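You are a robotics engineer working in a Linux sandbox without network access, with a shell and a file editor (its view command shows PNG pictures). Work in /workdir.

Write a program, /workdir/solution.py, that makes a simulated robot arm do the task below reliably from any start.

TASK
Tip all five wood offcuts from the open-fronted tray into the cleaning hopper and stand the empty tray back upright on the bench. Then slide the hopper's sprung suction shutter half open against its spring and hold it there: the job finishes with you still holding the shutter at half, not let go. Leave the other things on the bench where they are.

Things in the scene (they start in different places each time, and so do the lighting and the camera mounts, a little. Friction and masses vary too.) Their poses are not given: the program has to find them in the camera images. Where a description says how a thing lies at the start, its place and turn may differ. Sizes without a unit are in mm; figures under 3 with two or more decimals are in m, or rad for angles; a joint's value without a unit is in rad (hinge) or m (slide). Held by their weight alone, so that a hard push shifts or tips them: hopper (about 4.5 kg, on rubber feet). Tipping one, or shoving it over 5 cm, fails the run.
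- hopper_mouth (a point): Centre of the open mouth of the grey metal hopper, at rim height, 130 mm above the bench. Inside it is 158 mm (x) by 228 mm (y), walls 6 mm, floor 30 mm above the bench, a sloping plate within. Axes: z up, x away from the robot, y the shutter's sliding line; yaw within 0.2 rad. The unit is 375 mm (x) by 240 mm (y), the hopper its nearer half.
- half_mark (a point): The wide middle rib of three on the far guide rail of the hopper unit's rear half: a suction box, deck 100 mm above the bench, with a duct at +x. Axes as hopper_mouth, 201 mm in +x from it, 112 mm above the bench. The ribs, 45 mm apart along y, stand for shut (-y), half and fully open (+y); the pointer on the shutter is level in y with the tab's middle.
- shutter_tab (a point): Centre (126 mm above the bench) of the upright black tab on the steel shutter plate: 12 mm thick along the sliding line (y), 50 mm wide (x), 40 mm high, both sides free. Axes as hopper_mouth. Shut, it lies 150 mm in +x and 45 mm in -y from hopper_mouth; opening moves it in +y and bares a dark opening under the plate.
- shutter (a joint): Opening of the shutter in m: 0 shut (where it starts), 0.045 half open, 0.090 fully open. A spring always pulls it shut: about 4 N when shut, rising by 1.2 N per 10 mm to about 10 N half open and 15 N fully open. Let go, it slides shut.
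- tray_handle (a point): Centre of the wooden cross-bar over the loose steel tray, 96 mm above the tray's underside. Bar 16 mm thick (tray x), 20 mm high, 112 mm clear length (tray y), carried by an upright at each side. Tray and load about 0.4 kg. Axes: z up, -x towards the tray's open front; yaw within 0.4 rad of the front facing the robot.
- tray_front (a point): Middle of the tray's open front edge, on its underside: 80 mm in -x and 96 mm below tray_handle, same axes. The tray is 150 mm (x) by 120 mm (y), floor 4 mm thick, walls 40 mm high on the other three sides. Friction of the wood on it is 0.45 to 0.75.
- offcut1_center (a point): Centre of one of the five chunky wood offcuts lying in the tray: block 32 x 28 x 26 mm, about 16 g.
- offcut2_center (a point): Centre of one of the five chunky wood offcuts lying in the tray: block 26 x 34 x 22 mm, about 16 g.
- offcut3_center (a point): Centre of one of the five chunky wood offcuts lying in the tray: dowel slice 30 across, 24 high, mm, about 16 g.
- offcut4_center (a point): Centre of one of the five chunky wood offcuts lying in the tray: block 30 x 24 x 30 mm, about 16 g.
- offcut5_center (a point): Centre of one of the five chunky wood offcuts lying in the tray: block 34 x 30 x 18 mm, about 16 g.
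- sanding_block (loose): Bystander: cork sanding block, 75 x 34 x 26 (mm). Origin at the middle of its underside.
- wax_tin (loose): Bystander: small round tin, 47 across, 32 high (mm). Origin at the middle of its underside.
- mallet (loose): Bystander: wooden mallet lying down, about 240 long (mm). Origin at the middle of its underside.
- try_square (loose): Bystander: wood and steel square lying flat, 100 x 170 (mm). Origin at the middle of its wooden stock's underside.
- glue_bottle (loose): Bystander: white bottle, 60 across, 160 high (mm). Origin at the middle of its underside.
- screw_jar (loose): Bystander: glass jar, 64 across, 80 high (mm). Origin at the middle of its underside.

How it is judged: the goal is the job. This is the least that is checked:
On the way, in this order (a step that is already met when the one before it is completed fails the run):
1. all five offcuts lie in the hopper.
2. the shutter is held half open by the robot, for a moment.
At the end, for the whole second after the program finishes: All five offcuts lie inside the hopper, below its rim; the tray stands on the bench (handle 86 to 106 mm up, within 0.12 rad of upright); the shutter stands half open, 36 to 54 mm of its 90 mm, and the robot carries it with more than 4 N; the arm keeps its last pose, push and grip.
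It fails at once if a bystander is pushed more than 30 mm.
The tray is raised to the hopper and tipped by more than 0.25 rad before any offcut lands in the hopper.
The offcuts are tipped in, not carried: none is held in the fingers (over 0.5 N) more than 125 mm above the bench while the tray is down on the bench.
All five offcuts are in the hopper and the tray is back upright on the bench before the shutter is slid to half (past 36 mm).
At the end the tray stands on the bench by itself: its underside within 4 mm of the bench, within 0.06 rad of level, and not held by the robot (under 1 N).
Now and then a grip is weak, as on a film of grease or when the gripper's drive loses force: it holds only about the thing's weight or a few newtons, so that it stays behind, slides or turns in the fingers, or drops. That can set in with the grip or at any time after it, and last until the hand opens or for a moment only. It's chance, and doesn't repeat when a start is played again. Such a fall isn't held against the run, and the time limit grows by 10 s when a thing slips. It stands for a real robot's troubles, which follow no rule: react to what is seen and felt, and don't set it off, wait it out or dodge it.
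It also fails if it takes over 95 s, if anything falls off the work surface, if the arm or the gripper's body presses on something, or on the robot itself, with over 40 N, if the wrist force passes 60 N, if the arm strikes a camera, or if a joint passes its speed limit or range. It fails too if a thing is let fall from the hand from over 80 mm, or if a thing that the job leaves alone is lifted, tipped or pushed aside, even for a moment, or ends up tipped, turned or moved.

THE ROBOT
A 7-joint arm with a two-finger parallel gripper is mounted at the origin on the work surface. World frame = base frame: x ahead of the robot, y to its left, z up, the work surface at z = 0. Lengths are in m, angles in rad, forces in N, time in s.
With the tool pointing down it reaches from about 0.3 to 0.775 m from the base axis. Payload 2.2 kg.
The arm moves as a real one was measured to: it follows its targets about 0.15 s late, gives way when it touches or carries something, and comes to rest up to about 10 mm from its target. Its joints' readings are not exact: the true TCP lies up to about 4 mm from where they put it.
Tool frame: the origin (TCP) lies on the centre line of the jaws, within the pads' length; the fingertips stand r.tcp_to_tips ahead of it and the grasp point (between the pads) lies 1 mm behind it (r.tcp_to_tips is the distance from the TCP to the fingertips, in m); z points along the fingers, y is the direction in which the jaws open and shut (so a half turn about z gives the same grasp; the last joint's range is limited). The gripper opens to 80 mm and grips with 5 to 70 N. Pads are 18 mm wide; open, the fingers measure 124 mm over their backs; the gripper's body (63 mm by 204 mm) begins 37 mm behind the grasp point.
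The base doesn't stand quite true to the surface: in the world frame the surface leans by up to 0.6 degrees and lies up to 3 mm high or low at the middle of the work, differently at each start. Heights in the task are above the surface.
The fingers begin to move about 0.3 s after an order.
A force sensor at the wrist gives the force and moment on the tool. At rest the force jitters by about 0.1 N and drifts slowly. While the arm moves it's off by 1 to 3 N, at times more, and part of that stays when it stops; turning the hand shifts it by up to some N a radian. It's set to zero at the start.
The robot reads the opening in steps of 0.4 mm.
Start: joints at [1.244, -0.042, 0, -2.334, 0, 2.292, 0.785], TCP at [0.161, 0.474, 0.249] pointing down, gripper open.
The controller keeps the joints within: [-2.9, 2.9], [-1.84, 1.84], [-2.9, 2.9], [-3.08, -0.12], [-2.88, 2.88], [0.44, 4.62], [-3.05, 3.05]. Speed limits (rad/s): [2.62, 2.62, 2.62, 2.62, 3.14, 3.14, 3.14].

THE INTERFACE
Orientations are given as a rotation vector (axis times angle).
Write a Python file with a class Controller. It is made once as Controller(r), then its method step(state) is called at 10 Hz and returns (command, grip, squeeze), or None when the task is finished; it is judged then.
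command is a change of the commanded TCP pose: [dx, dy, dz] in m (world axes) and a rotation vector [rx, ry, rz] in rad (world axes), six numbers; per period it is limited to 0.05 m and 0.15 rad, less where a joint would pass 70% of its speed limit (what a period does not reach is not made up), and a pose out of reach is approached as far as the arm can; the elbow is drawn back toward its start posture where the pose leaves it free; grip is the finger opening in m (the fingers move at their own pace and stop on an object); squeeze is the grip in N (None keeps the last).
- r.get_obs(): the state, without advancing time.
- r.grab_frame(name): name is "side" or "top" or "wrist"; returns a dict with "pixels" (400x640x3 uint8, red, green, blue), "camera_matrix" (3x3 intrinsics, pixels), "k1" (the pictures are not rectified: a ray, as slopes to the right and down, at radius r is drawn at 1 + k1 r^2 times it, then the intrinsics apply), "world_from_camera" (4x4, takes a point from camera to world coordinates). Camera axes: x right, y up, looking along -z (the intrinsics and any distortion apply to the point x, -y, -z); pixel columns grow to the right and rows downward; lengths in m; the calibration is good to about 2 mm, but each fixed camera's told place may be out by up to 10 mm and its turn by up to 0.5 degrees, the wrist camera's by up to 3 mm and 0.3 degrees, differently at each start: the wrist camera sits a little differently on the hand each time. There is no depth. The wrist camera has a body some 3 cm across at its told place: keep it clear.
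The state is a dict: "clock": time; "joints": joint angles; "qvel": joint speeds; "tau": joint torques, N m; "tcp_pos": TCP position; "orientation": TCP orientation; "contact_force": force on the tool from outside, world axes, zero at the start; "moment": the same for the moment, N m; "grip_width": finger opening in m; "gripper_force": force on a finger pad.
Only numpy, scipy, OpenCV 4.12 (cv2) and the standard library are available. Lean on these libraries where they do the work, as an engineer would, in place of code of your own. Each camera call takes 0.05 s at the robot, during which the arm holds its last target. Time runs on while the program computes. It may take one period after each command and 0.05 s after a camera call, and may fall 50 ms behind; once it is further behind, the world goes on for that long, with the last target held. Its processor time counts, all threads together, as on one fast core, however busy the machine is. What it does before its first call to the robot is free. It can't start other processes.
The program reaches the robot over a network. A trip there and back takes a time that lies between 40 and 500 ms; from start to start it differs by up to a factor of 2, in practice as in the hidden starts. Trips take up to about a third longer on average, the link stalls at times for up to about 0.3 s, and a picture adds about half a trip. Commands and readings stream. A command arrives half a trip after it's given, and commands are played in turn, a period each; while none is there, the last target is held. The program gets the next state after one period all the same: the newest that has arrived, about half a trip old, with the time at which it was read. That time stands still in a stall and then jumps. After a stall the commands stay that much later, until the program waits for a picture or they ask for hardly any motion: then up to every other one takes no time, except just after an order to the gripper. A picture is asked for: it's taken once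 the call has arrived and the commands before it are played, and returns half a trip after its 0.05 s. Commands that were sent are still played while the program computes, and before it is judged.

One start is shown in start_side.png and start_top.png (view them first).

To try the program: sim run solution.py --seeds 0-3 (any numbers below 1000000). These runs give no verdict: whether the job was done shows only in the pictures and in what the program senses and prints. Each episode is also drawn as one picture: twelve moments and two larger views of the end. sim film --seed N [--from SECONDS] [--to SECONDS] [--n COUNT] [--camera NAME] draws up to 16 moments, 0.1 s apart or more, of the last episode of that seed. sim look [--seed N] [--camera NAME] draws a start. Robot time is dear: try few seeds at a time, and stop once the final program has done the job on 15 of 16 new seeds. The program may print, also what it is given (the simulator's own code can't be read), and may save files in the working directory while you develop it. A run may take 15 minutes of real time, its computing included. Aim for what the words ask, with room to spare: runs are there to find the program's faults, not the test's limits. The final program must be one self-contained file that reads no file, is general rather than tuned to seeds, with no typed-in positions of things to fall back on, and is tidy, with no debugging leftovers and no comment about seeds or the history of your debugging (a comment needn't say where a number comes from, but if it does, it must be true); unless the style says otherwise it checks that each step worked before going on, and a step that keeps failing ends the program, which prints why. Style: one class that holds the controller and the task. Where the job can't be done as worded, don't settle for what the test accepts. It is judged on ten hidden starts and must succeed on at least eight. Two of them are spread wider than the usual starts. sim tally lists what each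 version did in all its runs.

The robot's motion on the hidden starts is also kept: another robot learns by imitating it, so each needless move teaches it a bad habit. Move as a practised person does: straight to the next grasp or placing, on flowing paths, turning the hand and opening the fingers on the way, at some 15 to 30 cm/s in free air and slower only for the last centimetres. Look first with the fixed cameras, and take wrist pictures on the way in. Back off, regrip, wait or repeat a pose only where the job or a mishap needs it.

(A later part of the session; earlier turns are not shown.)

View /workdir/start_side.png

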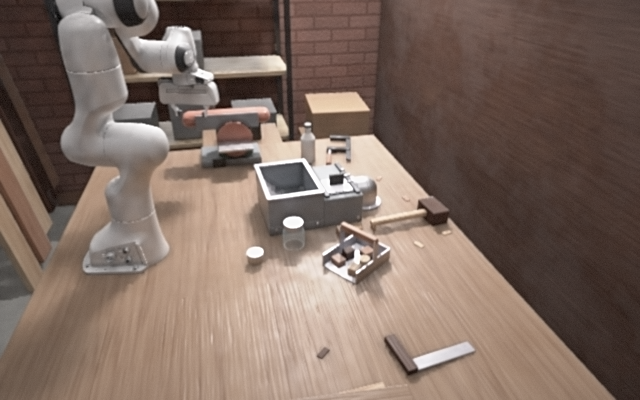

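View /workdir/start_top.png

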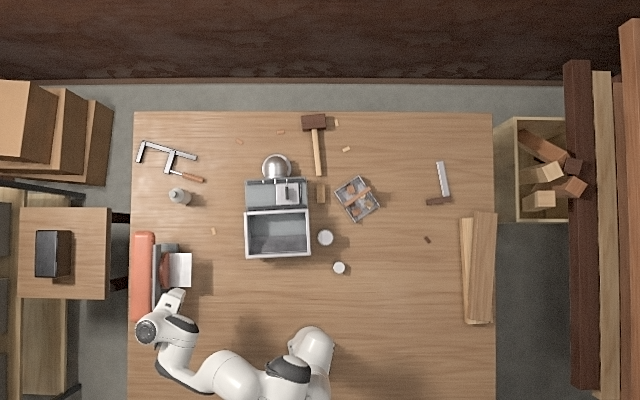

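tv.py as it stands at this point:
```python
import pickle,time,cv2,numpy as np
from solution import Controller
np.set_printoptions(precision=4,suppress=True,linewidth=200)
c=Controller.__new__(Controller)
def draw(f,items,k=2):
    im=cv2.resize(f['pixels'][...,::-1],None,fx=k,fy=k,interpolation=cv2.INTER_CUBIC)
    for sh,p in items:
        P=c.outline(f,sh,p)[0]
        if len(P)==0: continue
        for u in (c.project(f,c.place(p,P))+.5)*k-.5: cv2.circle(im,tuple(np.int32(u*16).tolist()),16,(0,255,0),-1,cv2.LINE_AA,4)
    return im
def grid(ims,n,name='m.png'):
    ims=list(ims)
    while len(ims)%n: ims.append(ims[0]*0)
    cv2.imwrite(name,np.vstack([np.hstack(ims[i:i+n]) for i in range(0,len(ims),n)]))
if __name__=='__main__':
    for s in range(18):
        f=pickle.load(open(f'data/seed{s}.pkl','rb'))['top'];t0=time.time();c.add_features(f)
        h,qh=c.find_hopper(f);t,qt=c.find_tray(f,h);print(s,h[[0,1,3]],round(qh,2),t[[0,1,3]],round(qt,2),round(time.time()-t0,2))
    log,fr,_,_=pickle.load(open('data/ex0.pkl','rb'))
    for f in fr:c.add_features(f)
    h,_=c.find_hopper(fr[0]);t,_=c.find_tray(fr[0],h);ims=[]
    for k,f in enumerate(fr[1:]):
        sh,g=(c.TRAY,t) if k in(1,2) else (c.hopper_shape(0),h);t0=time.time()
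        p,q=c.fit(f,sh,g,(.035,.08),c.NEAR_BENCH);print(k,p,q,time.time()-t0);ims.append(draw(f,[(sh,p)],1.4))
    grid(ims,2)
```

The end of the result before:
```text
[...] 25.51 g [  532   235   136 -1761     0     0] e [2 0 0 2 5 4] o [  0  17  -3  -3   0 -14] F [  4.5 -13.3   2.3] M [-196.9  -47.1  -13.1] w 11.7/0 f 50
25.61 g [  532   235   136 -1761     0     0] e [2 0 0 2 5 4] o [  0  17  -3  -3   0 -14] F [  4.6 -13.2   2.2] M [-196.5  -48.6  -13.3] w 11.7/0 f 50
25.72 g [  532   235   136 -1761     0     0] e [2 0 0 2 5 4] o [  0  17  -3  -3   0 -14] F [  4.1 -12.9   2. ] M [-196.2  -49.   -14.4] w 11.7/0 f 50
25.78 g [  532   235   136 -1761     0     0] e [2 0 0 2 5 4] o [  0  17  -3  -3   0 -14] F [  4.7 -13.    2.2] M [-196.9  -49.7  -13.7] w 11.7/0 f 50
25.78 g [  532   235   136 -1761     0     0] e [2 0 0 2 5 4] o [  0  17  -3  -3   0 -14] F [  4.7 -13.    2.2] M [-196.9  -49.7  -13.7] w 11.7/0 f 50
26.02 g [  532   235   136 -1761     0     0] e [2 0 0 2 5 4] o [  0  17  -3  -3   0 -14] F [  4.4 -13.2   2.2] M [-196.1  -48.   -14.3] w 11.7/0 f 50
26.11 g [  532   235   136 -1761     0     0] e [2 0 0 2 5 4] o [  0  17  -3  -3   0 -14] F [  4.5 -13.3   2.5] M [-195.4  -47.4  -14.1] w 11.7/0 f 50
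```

View /workdir/pics/film_42_0.png

```bash
cd /workdir; cat > fr.py <<'E'
from tv import *
import sys
ims=[]
for s in sys.argv[2:]:
    fr=pickle.load(open(f'data/run{s}.pkl','rb'))[1]
    for k in (range(len(fr)) if sys.argv[1]=='all' else eval(sys.argv[1])):
        im=fr[k]['pixels'][...,::-1].copy();cv2.putText(im,f"{s}:{k} t={fr[k]['t']:.1f}",(5,20),0,.6,(0,255,255),2);ims.append(im)
grid(ims,3 if len(ims)>4 else 2)
E
python3 fr.py 1,2,3,4 0
```

View /workdir/m.png

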